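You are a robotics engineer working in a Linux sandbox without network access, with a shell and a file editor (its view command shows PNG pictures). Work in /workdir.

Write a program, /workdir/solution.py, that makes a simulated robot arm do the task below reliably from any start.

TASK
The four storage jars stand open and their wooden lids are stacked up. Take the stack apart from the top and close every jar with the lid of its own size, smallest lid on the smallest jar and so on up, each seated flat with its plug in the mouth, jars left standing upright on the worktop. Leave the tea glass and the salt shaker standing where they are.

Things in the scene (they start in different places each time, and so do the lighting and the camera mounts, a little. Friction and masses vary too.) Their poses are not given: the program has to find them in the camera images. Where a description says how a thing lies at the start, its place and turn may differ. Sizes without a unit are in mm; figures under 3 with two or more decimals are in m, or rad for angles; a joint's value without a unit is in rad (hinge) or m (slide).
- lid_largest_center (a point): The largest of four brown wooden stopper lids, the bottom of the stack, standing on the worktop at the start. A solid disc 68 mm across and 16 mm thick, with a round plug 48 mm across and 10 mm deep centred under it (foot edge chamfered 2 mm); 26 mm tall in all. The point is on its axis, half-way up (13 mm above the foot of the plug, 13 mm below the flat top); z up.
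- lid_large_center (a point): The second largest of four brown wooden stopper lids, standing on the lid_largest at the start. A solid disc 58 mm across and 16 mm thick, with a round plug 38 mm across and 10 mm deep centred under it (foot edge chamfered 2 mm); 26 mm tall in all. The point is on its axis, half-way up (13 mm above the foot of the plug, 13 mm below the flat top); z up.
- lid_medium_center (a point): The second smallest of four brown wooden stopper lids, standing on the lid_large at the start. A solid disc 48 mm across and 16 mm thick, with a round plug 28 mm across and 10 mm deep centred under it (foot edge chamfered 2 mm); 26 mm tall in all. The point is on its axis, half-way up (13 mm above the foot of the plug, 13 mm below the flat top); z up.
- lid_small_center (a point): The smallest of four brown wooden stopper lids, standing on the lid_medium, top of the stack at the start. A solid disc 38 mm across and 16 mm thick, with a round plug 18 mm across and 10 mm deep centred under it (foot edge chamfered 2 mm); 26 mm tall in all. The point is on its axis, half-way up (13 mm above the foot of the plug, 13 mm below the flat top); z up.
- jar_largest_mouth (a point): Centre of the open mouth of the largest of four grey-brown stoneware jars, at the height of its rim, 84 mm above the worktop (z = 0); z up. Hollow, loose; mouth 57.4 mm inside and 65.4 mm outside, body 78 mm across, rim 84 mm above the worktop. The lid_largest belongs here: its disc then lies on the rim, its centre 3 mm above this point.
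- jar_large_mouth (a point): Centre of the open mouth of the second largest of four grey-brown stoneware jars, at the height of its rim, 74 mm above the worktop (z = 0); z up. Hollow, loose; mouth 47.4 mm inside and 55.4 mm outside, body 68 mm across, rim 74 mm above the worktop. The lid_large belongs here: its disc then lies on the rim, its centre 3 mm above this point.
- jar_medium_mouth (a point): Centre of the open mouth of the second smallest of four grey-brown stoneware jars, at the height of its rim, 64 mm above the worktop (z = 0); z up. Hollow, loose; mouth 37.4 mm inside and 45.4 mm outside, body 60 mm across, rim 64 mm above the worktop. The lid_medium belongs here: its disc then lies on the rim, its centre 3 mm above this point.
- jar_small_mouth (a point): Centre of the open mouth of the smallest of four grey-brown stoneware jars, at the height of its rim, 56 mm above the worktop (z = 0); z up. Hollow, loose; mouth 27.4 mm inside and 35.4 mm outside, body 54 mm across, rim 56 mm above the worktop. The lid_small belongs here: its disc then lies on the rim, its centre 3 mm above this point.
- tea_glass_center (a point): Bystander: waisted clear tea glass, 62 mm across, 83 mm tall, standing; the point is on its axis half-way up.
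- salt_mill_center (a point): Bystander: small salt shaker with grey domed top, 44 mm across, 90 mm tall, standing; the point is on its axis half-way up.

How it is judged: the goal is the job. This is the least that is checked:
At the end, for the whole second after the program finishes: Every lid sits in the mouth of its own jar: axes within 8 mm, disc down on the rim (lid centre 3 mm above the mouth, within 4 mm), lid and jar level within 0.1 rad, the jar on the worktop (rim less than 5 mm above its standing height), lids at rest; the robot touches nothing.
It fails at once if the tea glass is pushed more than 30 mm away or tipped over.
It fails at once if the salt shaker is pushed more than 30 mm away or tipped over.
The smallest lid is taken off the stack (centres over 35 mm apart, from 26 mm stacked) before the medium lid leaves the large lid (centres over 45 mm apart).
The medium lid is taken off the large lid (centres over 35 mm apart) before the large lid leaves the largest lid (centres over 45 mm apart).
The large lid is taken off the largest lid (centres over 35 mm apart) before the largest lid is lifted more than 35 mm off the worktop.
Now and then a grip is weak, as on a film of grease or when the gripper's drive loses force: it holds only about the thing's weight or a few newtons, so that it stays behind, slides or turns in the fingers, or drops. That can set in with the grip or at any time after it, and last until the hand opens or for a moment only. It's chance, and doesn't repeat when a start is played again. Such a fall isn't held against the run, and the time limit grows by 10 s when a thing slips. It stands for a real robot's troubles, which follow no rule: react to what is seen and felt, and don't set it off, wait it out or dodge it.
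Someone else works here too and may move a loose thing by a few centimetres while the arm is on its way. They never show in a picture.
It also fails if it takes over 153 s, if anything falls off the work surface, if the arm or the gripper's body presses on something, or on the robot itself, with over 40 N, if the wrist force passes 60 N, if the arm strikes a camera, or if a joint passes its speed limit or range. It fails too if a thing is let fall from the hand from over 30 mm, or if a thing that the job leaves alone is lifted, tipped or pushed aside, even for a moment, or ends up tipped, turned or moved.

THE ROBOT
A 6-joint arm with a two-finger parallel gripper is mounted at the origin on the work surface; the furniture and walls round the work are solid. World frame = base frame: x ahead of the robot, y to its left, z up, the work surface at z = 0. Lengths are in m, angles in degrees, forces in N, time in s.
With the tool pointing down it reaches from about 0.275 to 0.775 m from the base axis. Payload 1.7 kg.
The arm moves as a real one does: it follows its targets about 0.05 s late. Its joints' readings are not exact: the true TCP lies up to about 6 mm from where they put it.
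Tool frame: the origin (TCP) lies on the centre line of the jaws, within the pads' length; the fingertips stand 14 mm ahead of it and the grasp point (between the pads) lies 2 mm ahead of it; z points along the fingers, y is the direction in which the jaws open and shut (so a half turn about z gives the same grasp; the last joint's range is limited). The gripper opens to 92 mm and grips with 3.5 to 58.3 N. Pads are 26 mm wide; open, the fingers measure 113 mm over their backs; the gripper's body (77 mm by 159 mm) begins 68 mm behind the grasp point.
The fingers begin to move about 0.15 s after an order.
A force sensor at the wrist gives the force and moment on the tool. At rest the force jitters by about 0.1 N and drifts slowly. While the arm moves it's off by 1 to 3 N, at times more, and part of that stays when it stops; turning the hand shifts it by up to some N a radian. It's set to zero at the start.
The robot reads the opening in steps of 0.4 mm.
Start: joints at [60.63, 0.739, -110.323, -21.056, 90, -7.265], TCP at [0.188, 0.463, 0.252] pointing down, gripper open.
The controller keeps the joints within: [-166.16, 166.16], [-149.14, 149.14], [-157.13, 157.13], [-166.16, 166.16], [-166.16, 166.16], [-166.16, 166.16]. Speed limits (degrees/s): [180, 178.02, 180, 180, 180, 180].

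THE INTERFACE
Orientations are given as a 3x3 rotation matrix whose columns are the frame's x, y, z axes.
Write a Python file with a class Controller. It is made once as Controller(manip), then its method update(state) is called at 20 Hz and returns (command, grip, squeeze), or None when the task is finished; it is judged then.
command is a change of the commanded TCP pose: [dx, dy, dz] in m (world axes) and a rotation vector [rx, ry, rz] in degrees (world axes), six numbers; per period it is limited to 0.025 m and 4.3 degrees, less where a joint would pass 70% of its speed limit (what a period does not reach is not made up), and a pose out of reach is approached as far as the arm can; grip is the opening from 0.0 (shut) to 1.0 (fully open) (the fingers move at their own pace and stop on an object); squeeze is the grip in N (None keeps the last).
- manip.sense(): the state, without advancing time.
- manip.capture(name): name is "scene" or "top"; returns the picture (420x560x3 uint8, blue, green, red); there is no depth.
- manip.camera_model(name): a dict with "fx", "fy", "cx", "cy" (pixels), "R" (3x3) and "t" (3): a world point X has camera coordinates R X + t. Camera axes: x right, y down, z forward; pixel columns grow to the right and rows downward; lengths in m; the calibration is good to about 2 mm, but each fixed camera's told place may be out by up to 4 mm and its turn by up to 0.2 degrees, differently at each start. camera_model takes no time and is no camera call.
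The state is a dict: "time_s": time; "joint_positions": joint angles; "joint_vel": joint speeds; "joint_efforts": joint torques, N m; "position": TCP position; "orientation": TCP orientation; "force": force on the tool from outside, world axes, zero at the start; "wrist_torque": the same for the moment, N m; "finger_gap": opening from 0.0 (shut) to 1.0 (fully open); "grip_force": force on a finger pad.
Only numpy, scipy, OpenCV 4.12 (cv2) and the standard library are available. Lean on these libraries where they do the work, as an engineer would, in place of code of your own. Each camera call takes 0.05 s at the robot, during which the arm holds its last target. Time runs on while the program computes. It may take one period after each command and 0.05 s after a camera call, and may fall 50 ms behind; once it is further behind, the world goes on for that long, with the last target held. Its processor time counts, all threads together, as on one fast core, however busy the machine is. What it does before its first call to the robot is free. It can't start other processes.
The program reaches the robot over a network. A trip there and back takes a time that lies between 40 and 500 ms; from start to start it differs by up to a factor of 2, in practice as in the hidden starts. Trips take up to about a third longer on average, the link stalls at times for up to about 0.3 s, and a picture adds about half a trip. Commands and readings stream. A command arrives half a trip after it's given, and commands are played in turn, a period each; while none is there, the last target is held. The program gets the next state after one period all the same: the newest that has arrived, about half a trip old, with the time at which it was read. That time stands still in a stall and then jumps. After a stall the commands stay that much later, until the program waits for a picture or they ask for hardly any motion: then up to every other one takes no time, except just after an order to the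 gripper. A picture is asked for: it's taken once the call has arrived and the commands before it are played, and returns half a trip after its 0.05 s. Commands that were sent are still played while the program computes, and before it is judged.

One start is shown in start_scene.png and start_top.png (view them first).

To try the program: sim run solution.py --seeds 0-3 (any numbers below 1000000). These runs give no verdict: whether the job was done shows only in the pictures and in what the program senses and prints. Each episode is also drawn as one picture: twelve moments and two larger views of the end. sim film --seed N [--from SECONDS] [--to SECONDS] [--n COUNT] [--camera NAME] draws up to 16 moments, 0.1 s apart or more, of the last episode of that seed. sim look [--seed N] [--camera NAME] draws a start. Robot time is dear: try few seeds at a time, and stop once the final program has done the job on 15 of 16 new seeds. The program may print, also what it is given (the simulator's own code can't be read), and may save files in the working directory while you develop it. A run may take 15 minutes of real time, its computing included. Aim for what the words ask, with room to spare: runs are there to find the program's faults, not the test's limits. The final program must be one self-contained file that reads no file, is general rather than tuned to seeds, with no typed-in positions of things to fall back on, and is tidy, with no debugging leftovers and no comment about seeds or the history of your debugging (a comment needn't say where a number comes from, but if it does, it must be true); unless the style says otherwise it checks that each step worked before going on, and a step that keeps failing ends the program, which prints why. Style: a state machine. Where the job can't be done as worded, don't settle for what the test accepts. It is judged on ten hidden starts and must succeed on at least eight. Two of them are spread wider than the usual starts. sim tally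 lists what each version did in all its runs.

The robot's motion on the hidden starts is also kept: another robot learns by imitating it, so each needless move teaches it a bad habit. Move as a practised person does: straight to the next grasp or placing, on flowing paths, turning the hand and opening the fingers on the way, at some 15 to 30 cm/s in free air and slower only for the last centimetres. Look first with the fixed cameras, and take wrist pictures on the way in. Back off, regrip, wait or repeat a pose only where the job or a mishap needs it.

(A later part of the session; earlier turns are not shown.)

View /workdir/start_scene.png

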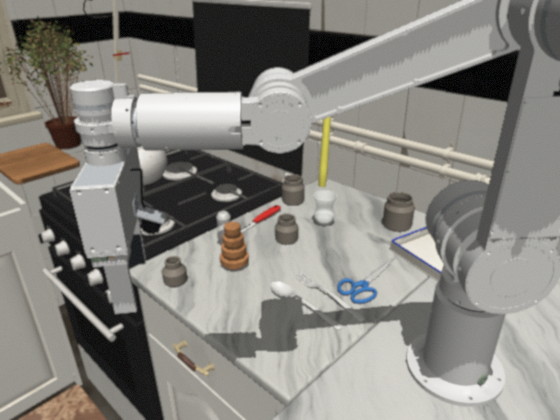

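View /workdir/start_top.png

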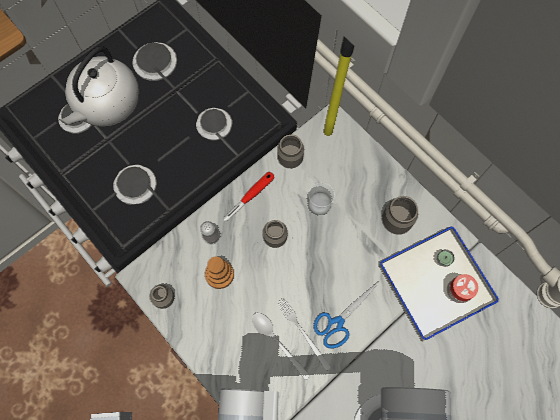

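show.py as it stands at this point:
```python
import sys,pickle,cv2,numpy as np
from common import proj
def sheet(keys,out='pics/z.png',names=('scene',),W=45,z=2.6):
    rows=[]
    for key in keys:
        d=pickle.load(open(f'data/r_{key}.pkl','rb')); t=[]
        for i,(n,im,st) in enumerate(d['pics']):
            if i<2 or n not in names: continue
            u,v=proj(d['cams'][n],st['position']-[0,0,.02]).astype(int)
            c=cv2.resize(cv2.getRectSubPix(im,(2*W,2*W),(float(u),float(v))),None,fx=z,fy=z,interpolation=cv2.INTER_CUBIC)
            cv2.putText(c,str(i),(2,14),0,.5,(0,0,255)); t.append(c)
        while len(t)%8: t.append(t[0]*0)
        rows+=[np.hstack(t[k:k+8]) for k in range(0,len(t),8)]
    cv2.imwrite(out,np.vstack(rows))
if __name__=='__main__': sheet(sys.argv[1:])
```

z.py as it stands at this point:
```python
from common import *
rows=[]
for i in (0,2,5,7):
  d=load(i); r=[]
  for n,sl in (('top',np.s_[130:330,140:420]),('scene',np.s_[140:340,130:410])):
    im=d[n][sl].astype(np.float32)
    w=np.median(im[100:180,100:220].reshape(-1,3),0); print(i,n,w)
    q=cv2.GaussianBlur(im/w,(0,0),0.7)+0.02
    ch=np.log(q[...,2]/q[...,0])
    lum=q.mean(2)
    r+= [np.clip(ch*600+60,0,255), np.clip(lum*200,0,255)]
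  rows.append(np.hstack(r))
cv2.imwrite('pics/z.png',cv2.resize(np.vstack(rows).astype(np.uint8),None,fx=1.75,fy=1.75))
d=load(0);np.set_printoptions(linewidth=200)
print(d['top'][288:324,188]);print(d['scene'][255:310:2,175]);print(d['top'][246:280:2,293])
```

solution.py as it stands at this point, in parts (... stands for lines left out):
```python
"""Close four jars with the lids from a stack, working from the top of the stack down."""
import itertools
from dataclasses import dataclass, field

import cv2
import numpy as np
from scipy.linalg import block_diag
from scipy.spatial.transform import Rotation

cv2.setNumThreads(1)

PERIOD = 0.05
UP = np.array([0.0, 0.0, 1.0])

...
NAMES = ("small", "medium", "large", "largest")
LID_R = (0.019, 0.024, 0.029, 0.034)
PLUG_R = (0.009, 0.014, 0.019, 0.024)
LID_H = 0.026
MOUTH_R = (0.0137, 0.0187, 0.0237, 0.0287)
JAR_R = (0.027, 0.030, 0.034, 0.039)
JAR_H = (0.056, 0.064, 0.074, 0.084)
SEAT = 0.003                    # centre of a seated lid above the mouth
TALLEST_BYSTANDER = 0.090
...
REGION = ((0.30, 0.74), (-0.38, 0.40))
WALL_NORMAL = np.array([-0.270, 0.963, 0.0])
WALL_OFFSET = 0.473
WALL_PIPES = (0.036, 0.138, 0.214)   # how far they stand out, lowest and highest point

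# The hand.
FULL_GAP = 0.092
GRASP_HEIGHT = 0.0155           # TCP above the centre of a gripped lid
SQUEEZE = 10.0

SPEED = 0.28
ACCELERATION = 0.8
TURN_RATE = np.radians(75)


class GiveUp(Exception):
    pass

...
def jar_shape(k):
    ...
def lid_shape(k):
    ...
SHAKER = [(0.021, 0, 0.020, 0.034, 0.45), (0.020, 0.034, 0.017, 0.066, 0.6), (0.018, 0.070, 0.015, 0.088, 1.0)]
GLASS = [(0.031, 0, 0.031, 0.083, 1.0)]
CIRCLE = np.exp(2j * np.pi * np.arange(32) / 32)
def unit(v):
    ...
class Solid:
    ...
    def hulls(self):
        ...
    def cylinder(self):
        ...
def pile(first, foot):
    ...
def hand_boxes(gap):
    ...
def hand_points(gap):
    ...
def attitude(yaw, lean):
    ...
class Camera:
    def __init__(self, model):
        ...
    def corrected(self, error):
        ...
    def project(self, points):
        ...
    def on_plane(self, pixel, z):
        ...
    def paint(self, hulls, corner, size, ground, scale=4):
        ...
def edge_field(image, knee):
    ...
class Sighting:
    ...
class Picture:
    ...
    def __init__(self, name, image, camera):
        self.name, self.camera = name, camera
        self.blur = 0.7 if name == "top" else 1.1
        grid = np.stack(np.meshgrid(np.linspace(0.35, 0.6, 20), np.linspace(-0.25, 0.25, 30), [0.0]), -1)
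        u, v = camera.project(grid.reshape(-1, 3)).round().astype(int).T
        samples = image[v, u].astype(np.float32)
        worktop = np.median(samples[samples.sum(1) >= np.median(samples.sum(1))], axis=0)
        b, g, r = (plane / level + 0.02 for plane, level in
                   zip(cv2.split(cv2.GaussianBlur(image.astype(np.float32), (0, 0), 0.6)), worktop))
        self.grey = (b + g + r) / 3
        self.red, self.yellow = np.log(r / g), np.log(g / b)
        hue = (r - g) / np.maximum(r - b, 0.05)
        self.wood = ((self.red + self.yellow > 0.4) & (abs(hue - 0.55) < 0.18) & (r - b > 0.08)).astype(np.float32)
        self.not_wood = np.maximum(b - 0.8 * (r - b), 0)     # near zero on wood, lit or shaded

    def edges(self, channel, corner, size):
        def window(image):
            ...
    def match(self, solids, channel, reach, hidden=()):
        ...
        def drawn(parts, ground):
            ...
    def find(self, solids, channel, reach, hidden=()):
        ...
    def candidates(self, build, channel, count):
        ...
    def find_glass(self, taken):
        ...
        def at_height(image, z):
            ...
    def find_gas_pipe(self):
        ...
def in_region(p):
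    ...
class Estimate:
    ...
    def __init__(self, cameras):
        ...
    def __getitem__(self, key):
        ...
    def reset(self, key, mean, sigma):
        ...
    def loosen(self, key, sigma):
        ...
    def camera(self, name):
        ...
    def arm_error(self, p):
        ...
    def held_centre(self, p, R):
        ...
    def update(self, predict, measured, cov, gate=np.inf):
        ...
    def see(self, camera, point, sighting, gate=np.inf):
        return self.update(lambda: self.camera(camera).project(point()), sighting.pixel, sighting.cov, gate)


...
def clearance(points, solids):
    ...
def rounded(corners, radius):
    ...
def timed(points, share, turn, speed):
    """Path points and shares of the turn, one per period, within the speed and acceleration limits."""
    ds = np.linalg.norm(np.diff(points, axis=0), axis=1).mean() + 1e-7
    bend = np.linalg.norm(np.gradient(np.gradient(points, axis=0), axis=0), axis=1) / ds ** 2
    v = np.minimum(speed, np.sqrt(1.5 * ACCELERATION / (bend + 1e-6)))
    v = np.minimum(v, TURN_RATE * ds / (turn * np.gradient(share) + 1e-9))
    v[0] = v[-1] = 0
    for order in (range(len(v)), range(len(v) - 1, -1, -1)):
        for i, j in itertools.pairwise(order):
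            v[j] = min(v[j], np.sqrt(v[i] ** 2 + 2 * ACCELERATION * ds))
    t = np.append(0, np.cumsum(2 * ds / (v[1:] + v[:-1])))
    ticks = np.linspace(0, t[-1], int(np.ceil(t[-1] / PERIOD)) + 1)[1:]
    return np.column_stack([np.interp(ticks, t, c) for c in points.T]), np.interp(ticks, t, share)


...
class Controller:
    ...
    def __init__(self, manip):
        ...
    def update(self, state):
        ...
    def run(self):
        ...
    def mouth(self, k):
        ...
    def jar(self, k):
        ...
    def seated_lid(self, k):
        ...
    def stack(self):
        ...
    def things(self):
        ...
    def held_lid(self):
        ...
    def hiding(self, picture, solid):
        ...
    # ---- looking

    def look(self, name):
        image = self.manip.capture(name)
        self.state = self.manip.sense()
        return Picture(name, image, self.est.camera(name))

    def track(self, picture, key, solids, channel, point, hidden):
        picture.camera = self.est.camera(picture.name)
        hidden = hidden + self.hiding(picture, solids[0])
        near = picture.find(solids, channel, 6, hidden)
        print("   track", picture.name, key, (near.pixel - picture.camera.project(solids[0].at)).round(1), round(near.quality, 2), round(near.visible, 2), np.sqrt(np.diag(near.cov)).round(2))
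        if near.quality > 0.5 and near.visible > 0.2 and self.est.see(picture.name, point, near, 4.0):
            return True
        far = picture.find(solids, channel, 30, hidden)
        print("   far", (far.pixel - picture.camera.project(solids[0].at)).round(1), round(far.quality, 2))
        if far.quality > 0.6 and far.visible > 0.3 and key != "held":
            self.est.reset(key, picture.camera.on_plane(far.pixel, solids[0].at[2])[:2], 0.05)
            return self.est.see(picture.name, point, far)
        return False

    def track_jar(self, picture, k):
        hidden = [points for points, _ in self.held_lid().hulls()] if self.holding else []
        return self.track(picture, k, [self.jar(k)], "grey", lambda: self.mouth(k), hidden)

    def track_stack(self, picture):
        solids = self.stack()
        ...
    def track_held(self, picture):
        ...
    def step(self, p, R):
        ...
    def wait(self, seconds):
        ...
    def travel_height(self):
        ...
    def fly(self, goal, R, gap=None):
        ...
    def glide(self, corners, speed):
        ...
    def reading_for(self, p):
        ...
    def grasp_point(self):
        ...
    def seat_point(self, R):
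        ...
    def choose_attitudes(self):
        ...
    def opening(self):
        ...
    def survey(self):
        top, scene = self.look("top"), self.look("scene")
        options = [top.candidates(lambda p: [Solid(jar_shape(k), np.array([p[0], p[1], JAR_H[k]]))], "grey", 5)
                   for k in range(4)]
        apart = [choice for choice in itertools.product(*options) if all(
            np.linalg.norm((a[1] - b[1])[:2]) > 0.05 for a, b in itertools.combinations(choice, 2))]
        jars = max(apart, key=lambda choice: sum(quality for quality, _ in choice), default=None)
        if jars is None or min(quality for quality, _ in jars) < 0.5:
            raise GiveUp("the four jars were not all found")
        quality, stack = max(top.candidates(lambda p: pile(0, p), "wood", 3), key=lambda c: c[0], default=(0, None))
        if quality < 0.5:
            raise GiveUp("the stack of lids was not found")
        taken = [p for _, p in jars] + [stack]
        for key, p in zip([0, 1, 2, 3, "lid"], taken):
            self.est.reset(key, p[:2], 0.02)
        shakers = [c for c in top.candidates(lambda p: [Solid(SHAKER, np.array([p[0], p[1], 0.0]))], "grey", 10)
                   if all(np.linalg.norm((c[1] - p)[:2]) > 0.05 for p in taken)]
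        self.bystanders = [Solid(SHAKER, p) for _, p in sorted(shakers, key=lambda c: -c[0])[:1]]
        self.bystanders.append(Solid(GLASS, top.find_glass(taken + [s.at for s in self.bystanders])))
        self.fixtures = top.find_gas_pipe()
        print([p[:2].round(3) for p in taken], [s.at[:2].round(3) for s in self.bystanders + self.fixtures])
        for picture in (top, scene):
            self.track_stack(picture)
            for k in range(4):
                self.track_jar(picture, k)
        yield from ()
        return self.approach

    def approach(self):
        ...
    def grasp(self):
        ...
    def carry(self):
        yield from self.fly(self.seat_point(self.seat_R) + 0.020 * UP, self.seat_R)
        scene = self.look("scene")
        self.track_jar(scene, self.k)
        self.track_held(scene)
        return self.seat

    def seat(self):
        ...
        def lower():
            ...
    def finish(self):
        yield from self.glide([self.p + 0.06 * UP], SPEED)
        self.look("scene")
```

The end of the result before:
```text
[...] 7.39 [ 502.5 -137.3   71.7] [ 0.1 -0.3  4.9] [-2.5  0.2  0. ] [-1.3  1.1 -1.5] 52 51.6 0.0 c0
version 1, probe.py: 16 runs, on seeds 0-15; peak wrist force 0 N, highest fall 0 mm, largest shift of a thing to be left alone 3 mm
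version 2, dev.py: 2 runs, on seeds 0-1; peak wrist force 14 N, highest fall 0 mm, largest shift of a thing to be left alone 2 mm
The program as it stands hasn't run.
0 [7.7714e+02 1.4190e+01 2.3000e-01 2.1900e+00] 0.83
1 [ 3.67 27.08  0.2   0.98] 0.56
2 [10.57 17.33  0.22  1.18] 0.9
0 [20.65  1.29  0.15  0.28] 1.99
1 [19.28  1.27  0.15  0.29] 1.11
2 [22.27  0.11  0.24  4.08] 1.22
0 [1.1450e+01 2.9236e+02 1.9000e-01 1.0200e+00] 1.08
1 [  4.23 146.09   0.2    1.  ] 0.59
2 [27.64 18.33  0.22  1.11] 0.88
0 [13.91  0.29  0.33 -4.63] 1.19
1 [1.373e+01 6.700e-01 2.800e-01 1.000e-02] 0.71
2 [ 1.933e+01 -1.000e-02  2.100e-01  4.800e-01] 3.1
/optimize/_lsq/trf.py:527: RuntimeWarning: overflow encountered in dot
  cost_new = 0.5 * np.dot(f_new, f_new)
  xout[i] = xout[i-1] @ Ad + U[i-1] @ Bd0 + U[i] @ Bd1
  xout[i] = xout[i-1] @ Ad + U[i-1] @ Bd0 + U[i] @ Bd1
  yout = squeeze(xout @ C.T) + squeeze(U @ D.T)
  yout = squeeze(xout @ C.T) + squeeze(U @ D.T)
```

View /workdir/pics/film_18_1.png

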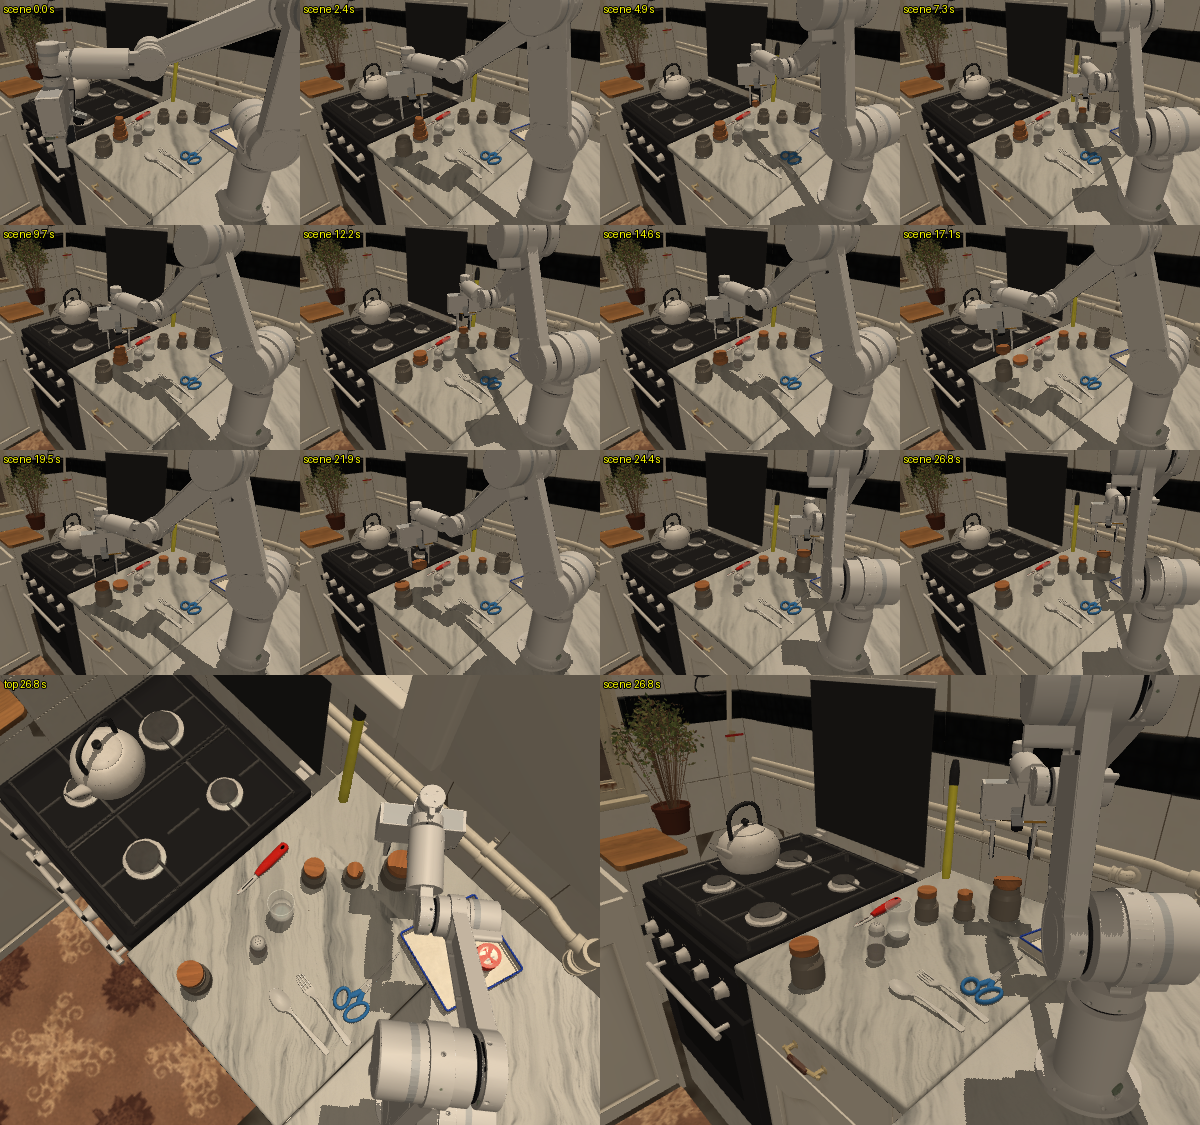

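```bash
cd /workdir; cat > t4.py <<'E'
import pickle,numpy as np,cv2
from solution import *
rows=[]
for key,ids in (('81437250',(4,8,10,12,14,16)),('77206125',(4,8,10,12,14,16))):
  d=pickle.load(open(f'data/r_{key}.pkl','rb')); cam=Camera(d['cams']['scene']); t=[]
  for i in ids:
    n,im,st=d['pics'][i]; P=Picture(n,im,cam); u,v=cam.project(st['position']-[0,0,.025]).astype(int); s=np.s_[v-25:v+25,u-25:u+25]
    e=P.edges('wood',np.array([u-25,v-25]),np.array([50,50]))
    g=lambda a: cv2.cvtColor(np.clip(a*255,0,255).astype(np.uint8),cv2.COLOR_GRAY2BGR)
    t.append(cv2.resize(np.vstack([im[s],g(P.wood[s]),g(P.not_wood[s])]),None,fx=5,fy=5,interpolation=0))
    if i==14: print(im[v-8:v+16:2,u], P.red[v-8:v+16:2,u].round(2),P.yellow[v-8:v+16:2,u].round(2))
  rows.append(np.hstack(t))
cv2.imwrite('pics/z.png',np.vstack(rows))
d=pickle.load(open(f'data/r_77206125.pkl','rb'))
for n,im,st in d['pics']: print(n,round(st['time_s'],2),(st['position']*1000).round(1),st['joint_vel'].round(1))
E
python3 t4.py
```

View /workdir/pics/z.png

```text
[[218 224 225]
 [218 226 225]
 [137 149 158]
 [ 77  92 116]
 [ 77  92 117]
 [ 77  93 113]
 [ 87 112 148]
 [109 148 202]
 [113 153 209]
 [108 147 201]
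 [ 88 113 149]
 [ 84 104 133]] [0.01 0.01 0.07 0.21 0.22 0.21 0.27 0.31 0.31 0.31 0.27 0.24] [-0.01  0.    0.05  0.14  0.15  0.15  0.21  0.26  0.27  0.26  0.21  0.18]
[[215 230 234]
 [165 195 226]
 [ 99 148 220]
 [ 94 145 219]
 [ 72 109 165]
 [ 49  74 113]
 [ 51  78 116]
 [ 51  76 116]
 [ 49  76 116]
 [ 56  87 130]
 [ 57  85 131]
 [ 61  90 131]] [0.   0.13 0.36 0.39 0.38 0.37 0.36 0.37 0.38 0.37 0.38 0.33] [0.01 0.1  0.31 0.35 0.34 0.32 0.33 0.32 0.33 0.32 0.32 0.3 ]
top 0.13 [188. 463. 252.] [-0.   0.   0.  -0.  -0.1  0.1]
scene 0.29 [188. 463. 252.] [ 0.   0.   0.1  0.  -0.1 -0. ]
scene 2.98 [523.5 190.2 128.7] [ 0.   0.  -0.  -0.4 -0.3  0.1]
top 3.67 [523.2 190.  104.6] [ 0.   0.2 -0.  -0.   0.1  0.1]
scene 5.84 [ 506.3 -135.5   94.7] [-0.4  0.1 -0.2 -0.7 -0.  -0. ]
top 7.19 [ 503.5 -137.7   72.7] [ 0.1 -0.5  0.   1.6 -0.1 -0.1]
scene 9.33 [522.5 188.1 102.5] [ 0.  -0.2 -0.3 -0.7 -0.1  0.2]
top 10.04 [522.  189.5  78.8] [-0.   0.   0.1  0.1  0.   0. ]
scene 11.94 [550.2 -54.4 101.7] [-0.2 -0.1  0.2 -0.9  0.  -0.2]
top 13.22 [549.5 -56.5  80.6] [ 0.1 -0.5  0.1  1.5  0.  -0.1]
scene 15.14 [522.7 188.   77.4] [ 0.1  0.  -0.  -1.2 -0.   0.2]
top 15.88 [522.1 189.3  53.9] [ 0.1  0.  -0.1 -0.  -0.  -0. ]
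scene 17.44 [455.6 292.5 112.1] [ 0.  -0.  -0.  -0.6  0.   0.1]
top 18.83 [457.9 291.9  91.6] [ 0.  -0.3  0.1  0.6 -0.   0.1]
scene 20.4 [522.6 188.5  52.1] [-0.   0.2 -0.1 -0.6  0.  -0. ]
top 21.1 [521.9 188.8  27.1] [0.2 0.1 0.3 0.1 0.  0. ]
scene 23.76 [ 462.9 -232.   120.8] [-0.  -0.2 -0.7 -0.3  0.   0. ]
top 24.59 [ 459.2 -230.3  106.4] [ 0.  -5.1  0.1  6.  -0.   0.1]
scene 25.46 [ 460.4 -231.   171.3] [ 0.   0.  -0.1  0.1  0.   0. ]
```

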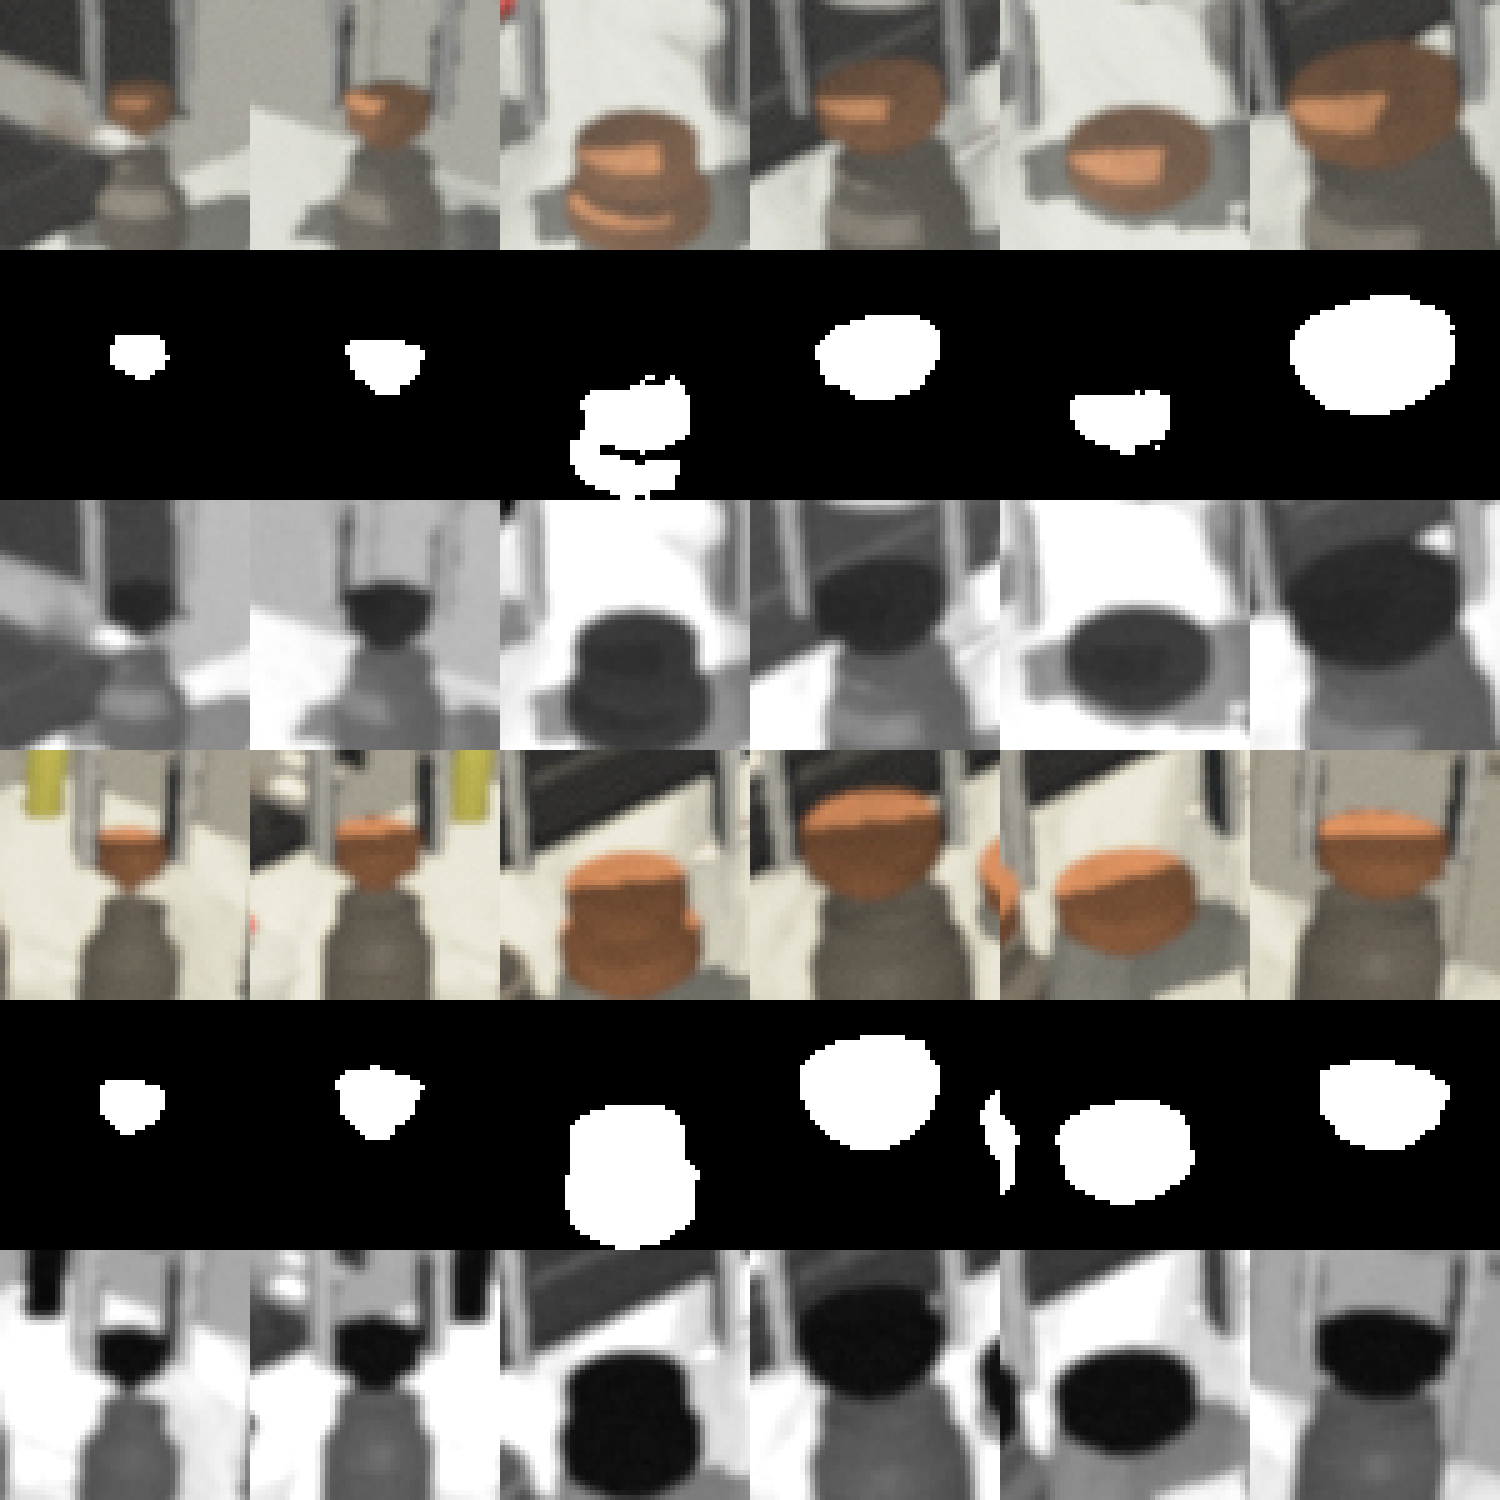

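```bash
cd /workdir; sed -i 's/self.red + self.yellow > 0.4) & (abs(hue - 0.55) < 0.18) & (r - b > 0.08)/self.red + self.yellow > 0.27) \& (abs(hue - 0.56) < 0.18) \& (r - b > 0.07)/' solution.py; cat > off.py <<'E'
import pickle,numpy as np,cv2,sys
from solution import *
def offsets(key):
  d=pickle.load(open(f'data/r_{key}.pkl','rb')); cam=Camera(d['cams']['top']); sc=Camera(d['cams']['scene'])
  P=[Picture(n,im,cam) for n,im,st in d['pics'] if n=='top']
  out=[]
  for k in range(4):
    p=np.append(d['x'][24+2*k:26+2*k],JAR_H[k])
    c=[q.find([Solid(jar_shape(k),p)],'grey',6) for q in P]; c=[s for s in c if s.quality>.85*max(s.quality for s in c)]
    j=cam.on_plane(c[-1].pixel,JAR_H[k])
    s=max([q.find([Solid(lid_shape(k),j+SEAT*UP)],'wood',5) for q in P[::-1]],key=lambda s:s.quality)
    e=cam.on_plane(s.pixel,JAR_H[k]+SEAT)-j; v=unit((j-sc.origin)*(1,1,0))
    out.append(f"({e@v*1000:+.1f},{e@np.cross(UP,v)*1000:+.1f})q{s.quality:.1f}")
  print(key,'depth,left:',*out)
for key in sys.argv[1:]: offsets(key)
E
python3 off.py 81437250 77206125
```

```text
81437250 depth,left: (-2.7,-0.8)q1.1 (+1.6,+1.0)q1.1 (-0.3,+1.5)q1.2 (-8.1,-10.3)q0.0
77206125 depth,left: (-2.2,+0.2)q1.2 (-1.5,+0.1)q1.1 (+2.6,+1.7)q1.1 (-5.4,-1.9)q0.3
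```

```bash
cd /workdir; python3 - <<'E'
s=open('solution.py').read()
s=s.replace("from scipy.linalg import block_diag\n","from scipy.ndimage import convolve1d\n")
s=s.replace("SQUEEZE = 10.0","SQUEEZE = 20.0").replace("ACCELERATION = 0.8","ACCELERATION = 0.9")
s=s.replace("""    return np.column_stack([np.interp(ticks, t, c) for c in points.T]), np.interp(ticks, t, share)
""","""    samples = np.column_stack([np.interp(ticks, t, c) for c in (*points.T, share)])
    padded = np.vstack([[np.append(points[0], share[0])] * 2, samples, [samples[-1]] * 2])
    smooth = convolve1d(padded, [0.14, 0.23, 0.26, 0.23, 0.14], axis=0, mode="nearest")
    return smooth[:, :3], smooth[:, 3]
""")
s=s.replace("def track(self, picture, key, solids, channel, point, hidden):","def track(self, picture, key, solids, channel, point, hidden, fuse=True):")
s=s.replace("""        if near.quality > 0.5 and near""","""        if not fuse and near.quality > 0.45 and np.linalg.norm(near.pixel - picture.camera.project(solids[0].at)) < 2:
            return True
        if near.quality > 0.5 and near""")
s=s.replace("def track_jar(self, picture, k):","def track_jar(self, picture, k, fuse=False):").replace("lambda: self.mouth(k), hidden)","lambda: self.mouth(k), hidden, fuse)").replace("self.track_jar(picture, k)","self.track_jar(picture, k, True)")
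s=s.replace("""        yield from self.fly(self.seat_point(self.seat_R) + 0.020 * UP, self.seat_R)
        scene = self.look("scene")
""","""        for command in self.fly(self.seat_point(self.seat_R) + 0.020 * UP, self.seat_R):
            yield command
            if self.state["finger_gap"] * FULL_GAP < 2 * LID_R[self.k] - 0.006:
                print("   LOST", self.state["time_s"], self.state["position"])
                return self.finish
        scene = self.look("scene")
        h = self.held_lid(); s = scene.find([h], "wood", 6, self.hiding(scene, h)); print("   early", (s.pixel - scene.camera.project(h.at)).round(1))
        yield from self.wait(0.3)
        scene = self.look("scene")
""")
s=s.replace("""        yield from self.glide([self.p + 0.06 * UP], SPEED)
        self.look("scene")
""","""        yield from self.fly(np.array([0.19, 0.46, 0.25]), self.R)
        self.look("scene")
        self.look("top")
""")
s=s.replace("""        return self.update(lambda: self.camera(camera).project(point()), sighting.pixel, sighting.cov, gate)""","""        return self.update(lambda: self.camera(camera).project(point()), sighting.pixel, sighting.cov, gate)""")
s=s.replace("""        if near.quality > 0.5 and near""","""        if key == "held":
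            near.cov = near.cov + np.diag([0, 1.5]) ** 2
        if near.quality > 0.5 and near""")
open('solution.py','w').write(s)
E
cat solution.py devtail.py > dev.py; time sim run dev.py --seeds 2-9 > run2.txt; grep -vE "track (top|scene) [0-3]|pic[0-9]|drawn|printed|lid \[" run2.txt; python3 off.py $(grep key run2.txt | awk '{print $2}')
```

```text
seed 2: ran (38.88 s, 0.38 s of it while the program computed)
  peaks (forces smoothed over 0.04 s; joint_speed as a share of its limit): {'wrist_N': 14.42, 'joint_speed': 0.32}; upsets: ['jar_largest was moved 19 mm at 3.6 s']
    [array([ 0.493, -0.015]), array([0.554, 0.319]), array([0.533, 0.203]), array([ 0.636, -0.132]), array([ 0.527, -0.166])] [array([ 0.558, -0.066]), array([0.482, 0.118]), array([ 0.708, -0.225])]
       plan [  0. -34. -34.] 0.36
       grip 37.22427670219709 20.156702770163974
       early [-1.1 -0.5]
       track scene held [-1.2 -0.7] 1.05 0.55 [0.72 0.41]
       touch [0.6 0.2 0.1] [-1.8  0.   6.9]
       plan [  0. -26. -26.] 0.13
       grip 47.230802697411356 20.116942361783003
       early [-1.3 -0.6]
       track scene held [-1.4 -1. ] 0.87 0.58 [0.74 0.38]
       touch [ 0.3  0.3 -0.5] [-2.  -0.7  3.8]
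       plan [  0. -26. -26.] 0.06
       grip 56.83706765281707 20.096305996175943
       early [-0.6 -0.9]
       track scene held [-0.6 -1. ] 0.72 0.66 [0.68 0.38]
       touch [ 0.5  0.6 -0.3] [-2.  -0.9  4. ]
       plan [  0. -50. -50.] 0.7
       far [ 0.5 -2.9] 0.7
       grip 67.24385468783991 20.014743826322956
       early [-0.7 -0.1]
       track scene held [-0.5  0. ] 0.9 0.62 [0.8  0.37]
       touch [ 0.4  0.5 -0.6] [-2.1  0.1  4.3]
    All four jars are closed.
    key 79012716
seed 3: ran (38.61 s, 0.45 s of it while the program computed)
  peaks (forces smoothed over 0.04 s; joint_speed as a share of its limit): {'wrist_N': 13.73, 'joint_speed': 0.35}; upsets: ['jar_largest was moved 25 mm at 2.1 s']
    [array([0.468, 0.192]), array([0.541, 0.114]), array([ 0.444, -0.19 ]), array([0.549, 0.272]), array([ 0.62 , -0.249])] [array([ 0.497, -0.096]), array([0.418, 0.058]), array([ 0.706, -0.229])]
       plan [  0. -74. -74.] 13.91
       plan [ 16. -58. -58.] 7.24
       grip 37.22427670219709 20.03743933146975
       early [-1.4 -0.6]
       track scene held [-1.4 -0.8] 1.04 0.28 [0.87 0.57]
       touch [0.5 0.4 0.8] [-1.4 -0.7  4.9]
       plan [  0. -74. -74.] 12.69
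       plan [ 16. -58. -58.] 7.01
       grip 47.230802697411356 20.00174221279849
       early [-0.5  0.2]
       track scene held [-0.7 -0. ] 0.78 0.37 [0.92 0.5 ]
       touch [0.2 0.5 2.4] [-0.5  0.1  6.1]
       plan [  0. -74. -74.] 11.92
       plan [ 16. -58. -58.] 6.69
       far [-11.3  15.7] 0.24
       grip 57.23732869262563 20.119948945430224
       early [ 0.6 -1.2]
       track scene held [ 0.6 -1.2] 0.96 0.42 [0.68 0.44]
       touch [-0.   0.1 -0.4] [-0.7 -0.8  5.5]
       plan [  0. -74. -74.] 12.47
       plan [ 16. -58. -58.] 6.89
       far [-7.3  5.2] 0.96
       grip 67.24385468783991 20.01274907033803
       early [0.1 0.8]
       track scene held [-0.1  0.7] 0.75 0.42 [0.62 0.42]
       touch [0.3 0.6 1.4] [-0.5 -1.1  3.2]
    All four jars are closed.
    key 79244759
seed 4: ran (36.12 s, 0.45 s of it while the program computed)
  peaks (forces smoothed over 0.04 s; joint_speed as a share of its limit): {'wrist_N': 20.51, 'joint_speed': 0.36}
    [array([ 0.414, -0.081]), array([0.584, 0.243]), array([0.482, 0.302]), array([ 0.583, -0.221]), array([0.469, 0.182])] [array([0.541, 0.113]), array([ 0.53, -0.07]), array([ 0.697, -0.225])]
       plan [  0. -26. -26.] 0.38
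       grip 37.62453774200566 15.682313067678972
       early [ 0.3 -1.1]
       track scene held [ 0.3 -1.3] 0.82 0.48 [0.85 0.46]
       touch [ 0.9 -0.6  0.2] [-1.2  1.8  8.9]
       plan [  0. -26. -26.] 0.02
       grip 47.230802697411356 20.03304473528317
       early [ 0. -1.]
       far [-6.  26.8] 0.52
       track scene held [ 0.4 -1. ] 0.62 0.59 [0.85 0.43]
       touch [ 0.7  0.4 -0.7] [-0.   1.1  5.2]
       far [-0.1  0.8] 0.28
       plan [  0. -26. -26.] 0.03
       grip 57.23732869262563 20.03232749167296
       early [-1.2 -0.1]
       track scene held [-1.8 -0.1] 0.56 0.64 [0.72 0.4 ]
       touch [ 0.3  0.4 -0.3] [0.1 1.7 3.5]
       plan [  0. -58. -58.] 0.53
       grip 67.24385468783991 20.03525324325892
       early [1.3 0.1]
       track scene held [1.1 0.2] 0.84 0.62 [0.71 0.38]
       touch [ 0.5 -0.4 -1.2] [0.6 1.1 2.7]
    All four jars are closed.
    key 83132862
seed 5: ran (36.68 s, 0.4 s of it while the program computed)
  peaks (forces smoothed over 0.04 s; joint_speed as a share of its limit): {'wrist_N': 15.29, 'joint_speed': 0.24}
    [array([0.43 , 0.276]), array([ 0.474, -0.122]), array([ 0.635, -0.143]), array([ 0.555, -0.024]), array([0.56 , 0.229])] [array([0.492, 0.124]), array([ 0.46 , -0.038]), array([ 0.702, -0.225])]
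       plan [  0. -18. -18.] 0.3
       grip 36.82401566238851 20.015888930502115
       early [-0.7 -0.8]
       track scene held [-1.7 -0.9] 0.53 0.59 [0.75 0.47]
       touch [0.4 0.4 0.5] [ 0.5 -1.   2.9]
       plan [  0. -26. -26.] 0.09
       grip 47.230802697411356 10.311013901991828
       early [ 0.7 -0.2]
       track scene held [ 0.4 -0.5] 0.98 0.56 [0.69 0.39]
       touch [ 0.6 -0.6  0.3] [-0.5 -0.3  7.5]
       plan [  0. -26. -26.] 0.04
       grip 57.23732869262563 12.912200835999101
       early [-0.6 -0.1]
       track scene held [-0.6 -0.2] 0.7 0.65 [0.88 0.4 ]
       touch [ 0.5  0.  -0.4] [-0.7 -0.1  5.8]
       plan [  0. -26. -26.] 0.03
       grip 67.24385468783991 20.002201556781074
       early [-0.  0.]
       track scene held [-0.3  0.1] 0.78 0.72 [0.67 0.35]
       touch [ 0.8  0.1 -0.3] [ 0.3 -0.7  5.9]
    All four jars are closed.
    key 78865048
seed 6: ran (37.38 s, 0.43 s of it while the program computed)
  peaks (forces smoothed over 0.04 s; joint_speed as a share of its limit): {'wrist_N': 17.43, 'joint_speed': 0.37}
    [array([0.507, 0.27 ]), array([0.419, 0.202]), array([ 0.628, -0.158]), array([0.484, 0.125]), array([ 0.433, -0.1  ])] [array([0.43 , 0.053]), array([ 0.556, -0.066]), array([ 0.71 , -0.227])]
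       plan [  0. -26. -26.] 0.41
       grip 37.22427670219709 20.032863656884416
       early [-2.  -0.9]
       track scene held [-1.8 -1.1] 0.83 0.54 [0.76 0.42]
       touch [ 0.7  0.4 -0.5] [-0.4 -2.   6.9]
       plan [  0. -26. -26.] 0.06
       grip 47.230802697411356 20.02194156346377
       early [0.5 0. ]
       track scene held [ 0.1 -0.1] 0.94 0.66 [0.57 0.36]
       touch [ 0.4  0.3 -0.2] [-0.6 -2.   6.9]
       plan [  0. -34. -34.] 0.04
       grip 56.83706765281707 20.01312726732067
       early [ 1.  -0.9]
       track scene held [ 0.8 -1. ] 0.74 0.66 [0.67 0.4 ]
       touch [ 0.5  0.1 -0.5] [-0.5 -1.4  6.7]
       plan [  0. -34. -34.] 0.03
       grip 67.24385468783991 20.00638869667455
       early [-0.8 -0.8]
       track scene held [-0.8 -0.7] 0.72 0.7 [0.56 0.36]
       touch [ 0.4  0.8 -0.6] [-0.2 -1.1  6.1]
    All four jars are closed.
    key 72908771
seed 7: ran (16.89 s, 0.43 s of it while the program computed)
  peaks (forces smoothed over 0.04 s; joint_speed as a share of its limit): {'wrist_N': 12.73, 'joint_speed': 0.22}
    [array([0.548, 0.106]), array([0.445, 0.275]), array([0.5  , 0.196]), array([ 0.414, -0.224]), array([ 0.519, -0.076])] [array([ 0.577, -0.148]), array([0.598, 0.212]), array([ 0.708, -0.225])]
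       plan [  0. -26. -26.] 0.35
       grip 36.82401566238851 20.03858248679535
       early [-1.6 -1.8]
       track scene held [-1.9 -1.8] 0.66 0.57 [0.79 0.47]
       touch [0.7 0.3 0.1] [-1.5 -1.1  7. ]
       plan [  0. -26. -26.] 0.05
       grip 46.83054165760279 19.99998141414835
       LOST 12.225 [ 0.51238612 -0.07806398  0.09235065]
    All four jars are closed.
    key 70120114
seed 8: ran (10.73 s, 0.41 s of it while the program computed)
  peaks (forces smoothed over 0.04 s; joint_speed as a share of its limit): {'wrist_N': 2.47, 'joint_speed': 0.23}; upsets: ['jar_largest was moved 16 mm at 3.0 s']
    [array([0.494, 0.283]), array([0.468, 0.141]), array([ 0.426, -0.187]), array([0.448, 0.029]), array([ 0.526, -0.15 ])] [array([0.55 , 0.207]), array([ 0.542, -0.052]), array([ 0.704, -0.227])]
       plan [  0. -26. -26.] 0.4
       grip 37.22427670219709 20.029533488141276
       LOST 5.8417 [ 0.52656165 -0.14815748  0.11681552]
    All four jars are closed.
    key 81146406
seed 9: ran (35.89 s, 0.44 s of it while the program computed)
  peaks (forces smoothed over 0.04 s; joint_speed as a share of its limit): {'wrist_N': 22.21, 'joint_speed': 0.33}; upsets: ['jar_largest was moved 22 mm at 28.3 s']
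    [array([0.429, 0.293]), array([0.513, 0.321]), array([ 0.652, -0.129]), array([ 0.411, -0.295]), array([ 0.539, -0.039])] [array([0.514, 0.158]), array([ 0.49 , -0.124]), array([ 0.709, -0.225])]
       plan [  0. -26. -26.] 0.36
       grip 37.22427670219709 20.007262605358846
       early [-1.8 -1. ]
       track scene held [-1.9 -1.3] 1.09 0.54 [0.71 0.37]
       touch [ 0.6  0.5 -0.1] [-2.1 -1.4  6.8]
       plan [  0. -26. -26.] 0.06
       grip 47.230802697411356 20.003902264866156
       early [-1.  -1.6]
       track scene held [-1.2 -1.7] 0.93 0.6 [0.72 0.38]
       touch [ 0.1  0.9 -0.4] [-1.9 -0.9  5.6]
       plan [  0. -58. -58.] 0.48
       grip 57.63758973243421 16.094078101729583
       early [-0.  -0.5]
       track scene held [-0.  -0.7] 0.89 0.55 [0.81 0.41]
       touch [ 0.3  0.2 -0.5] [-2.1 -0.5  3.4]
       plan [  0. -74. -74.] 0.91
       far [ 0.1 -0.3] 0.39
       grip 66.84359364803133 20.148888366747997
       early [ 0.5 -0.4]
       far [-1.5 25.4] 0.49
       track scene held [ 0.3 -0.4] 0.94 0.59 [0.65 0.38]
       touch [ 0.7 -0.8  9.3] [-2.7  0.4 12.8]
    All four jars are closed.
    key 81149465
8 run
79012716 depth,left: (+1.2,+1.3)q1.1 (+4.1,+0.7)q1.1 (+3.1,+0.4)q1.1 (+1.7,-3.4)q1.1
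79244759 depth,left: (+0.0,+1.7)q1.2 (-0.3,+0.8)q1.2 (-0.0,+0.1)q1.2 (-2.2,+1.0)q1.2
83132862 depth,left: (+0.0,+0.4)q1.2 (+2.1,+1.8)q0.9 (-0.3,-0.1)q1.1 (-3.2,-1.0)q1.1
78865048 depth,left: (-1.8,-0.9)q1.1 (-0.2,-1.4)q1.1 (+0.2,-1.6)q1.1 (+1.8,-1.2)q1.1
72908771 depth,left: (-1.1,+0.9)q1.1 (-1.4,+0.8)q1.1 (+0.5,+0.2)q1.1 (-0.8,+0.9)q1.1
70120114 depth,left: (+2.7,-1.7)q1.1 (+10.9,+6.9)q0.0 (+10.8,+7.6)q0.0 (+7.6,+10.7)q0.0
81146406 depth,left: (+11.0,+8.0)q0.0 (+9.7,+9.4)q0.0 (+7.1,+11.4)q0.0 (+8.8,+10.0)q0.0
81149465 depth,left: (+2.0,+1.4)q1.1 (+1.2,+0.6)q1.1 (+0.4,+0.1)q1.2 (-3.7,-14.4)q0.8

real	5m58.642s
user	0m0.048s
sys	0m0.005s
```

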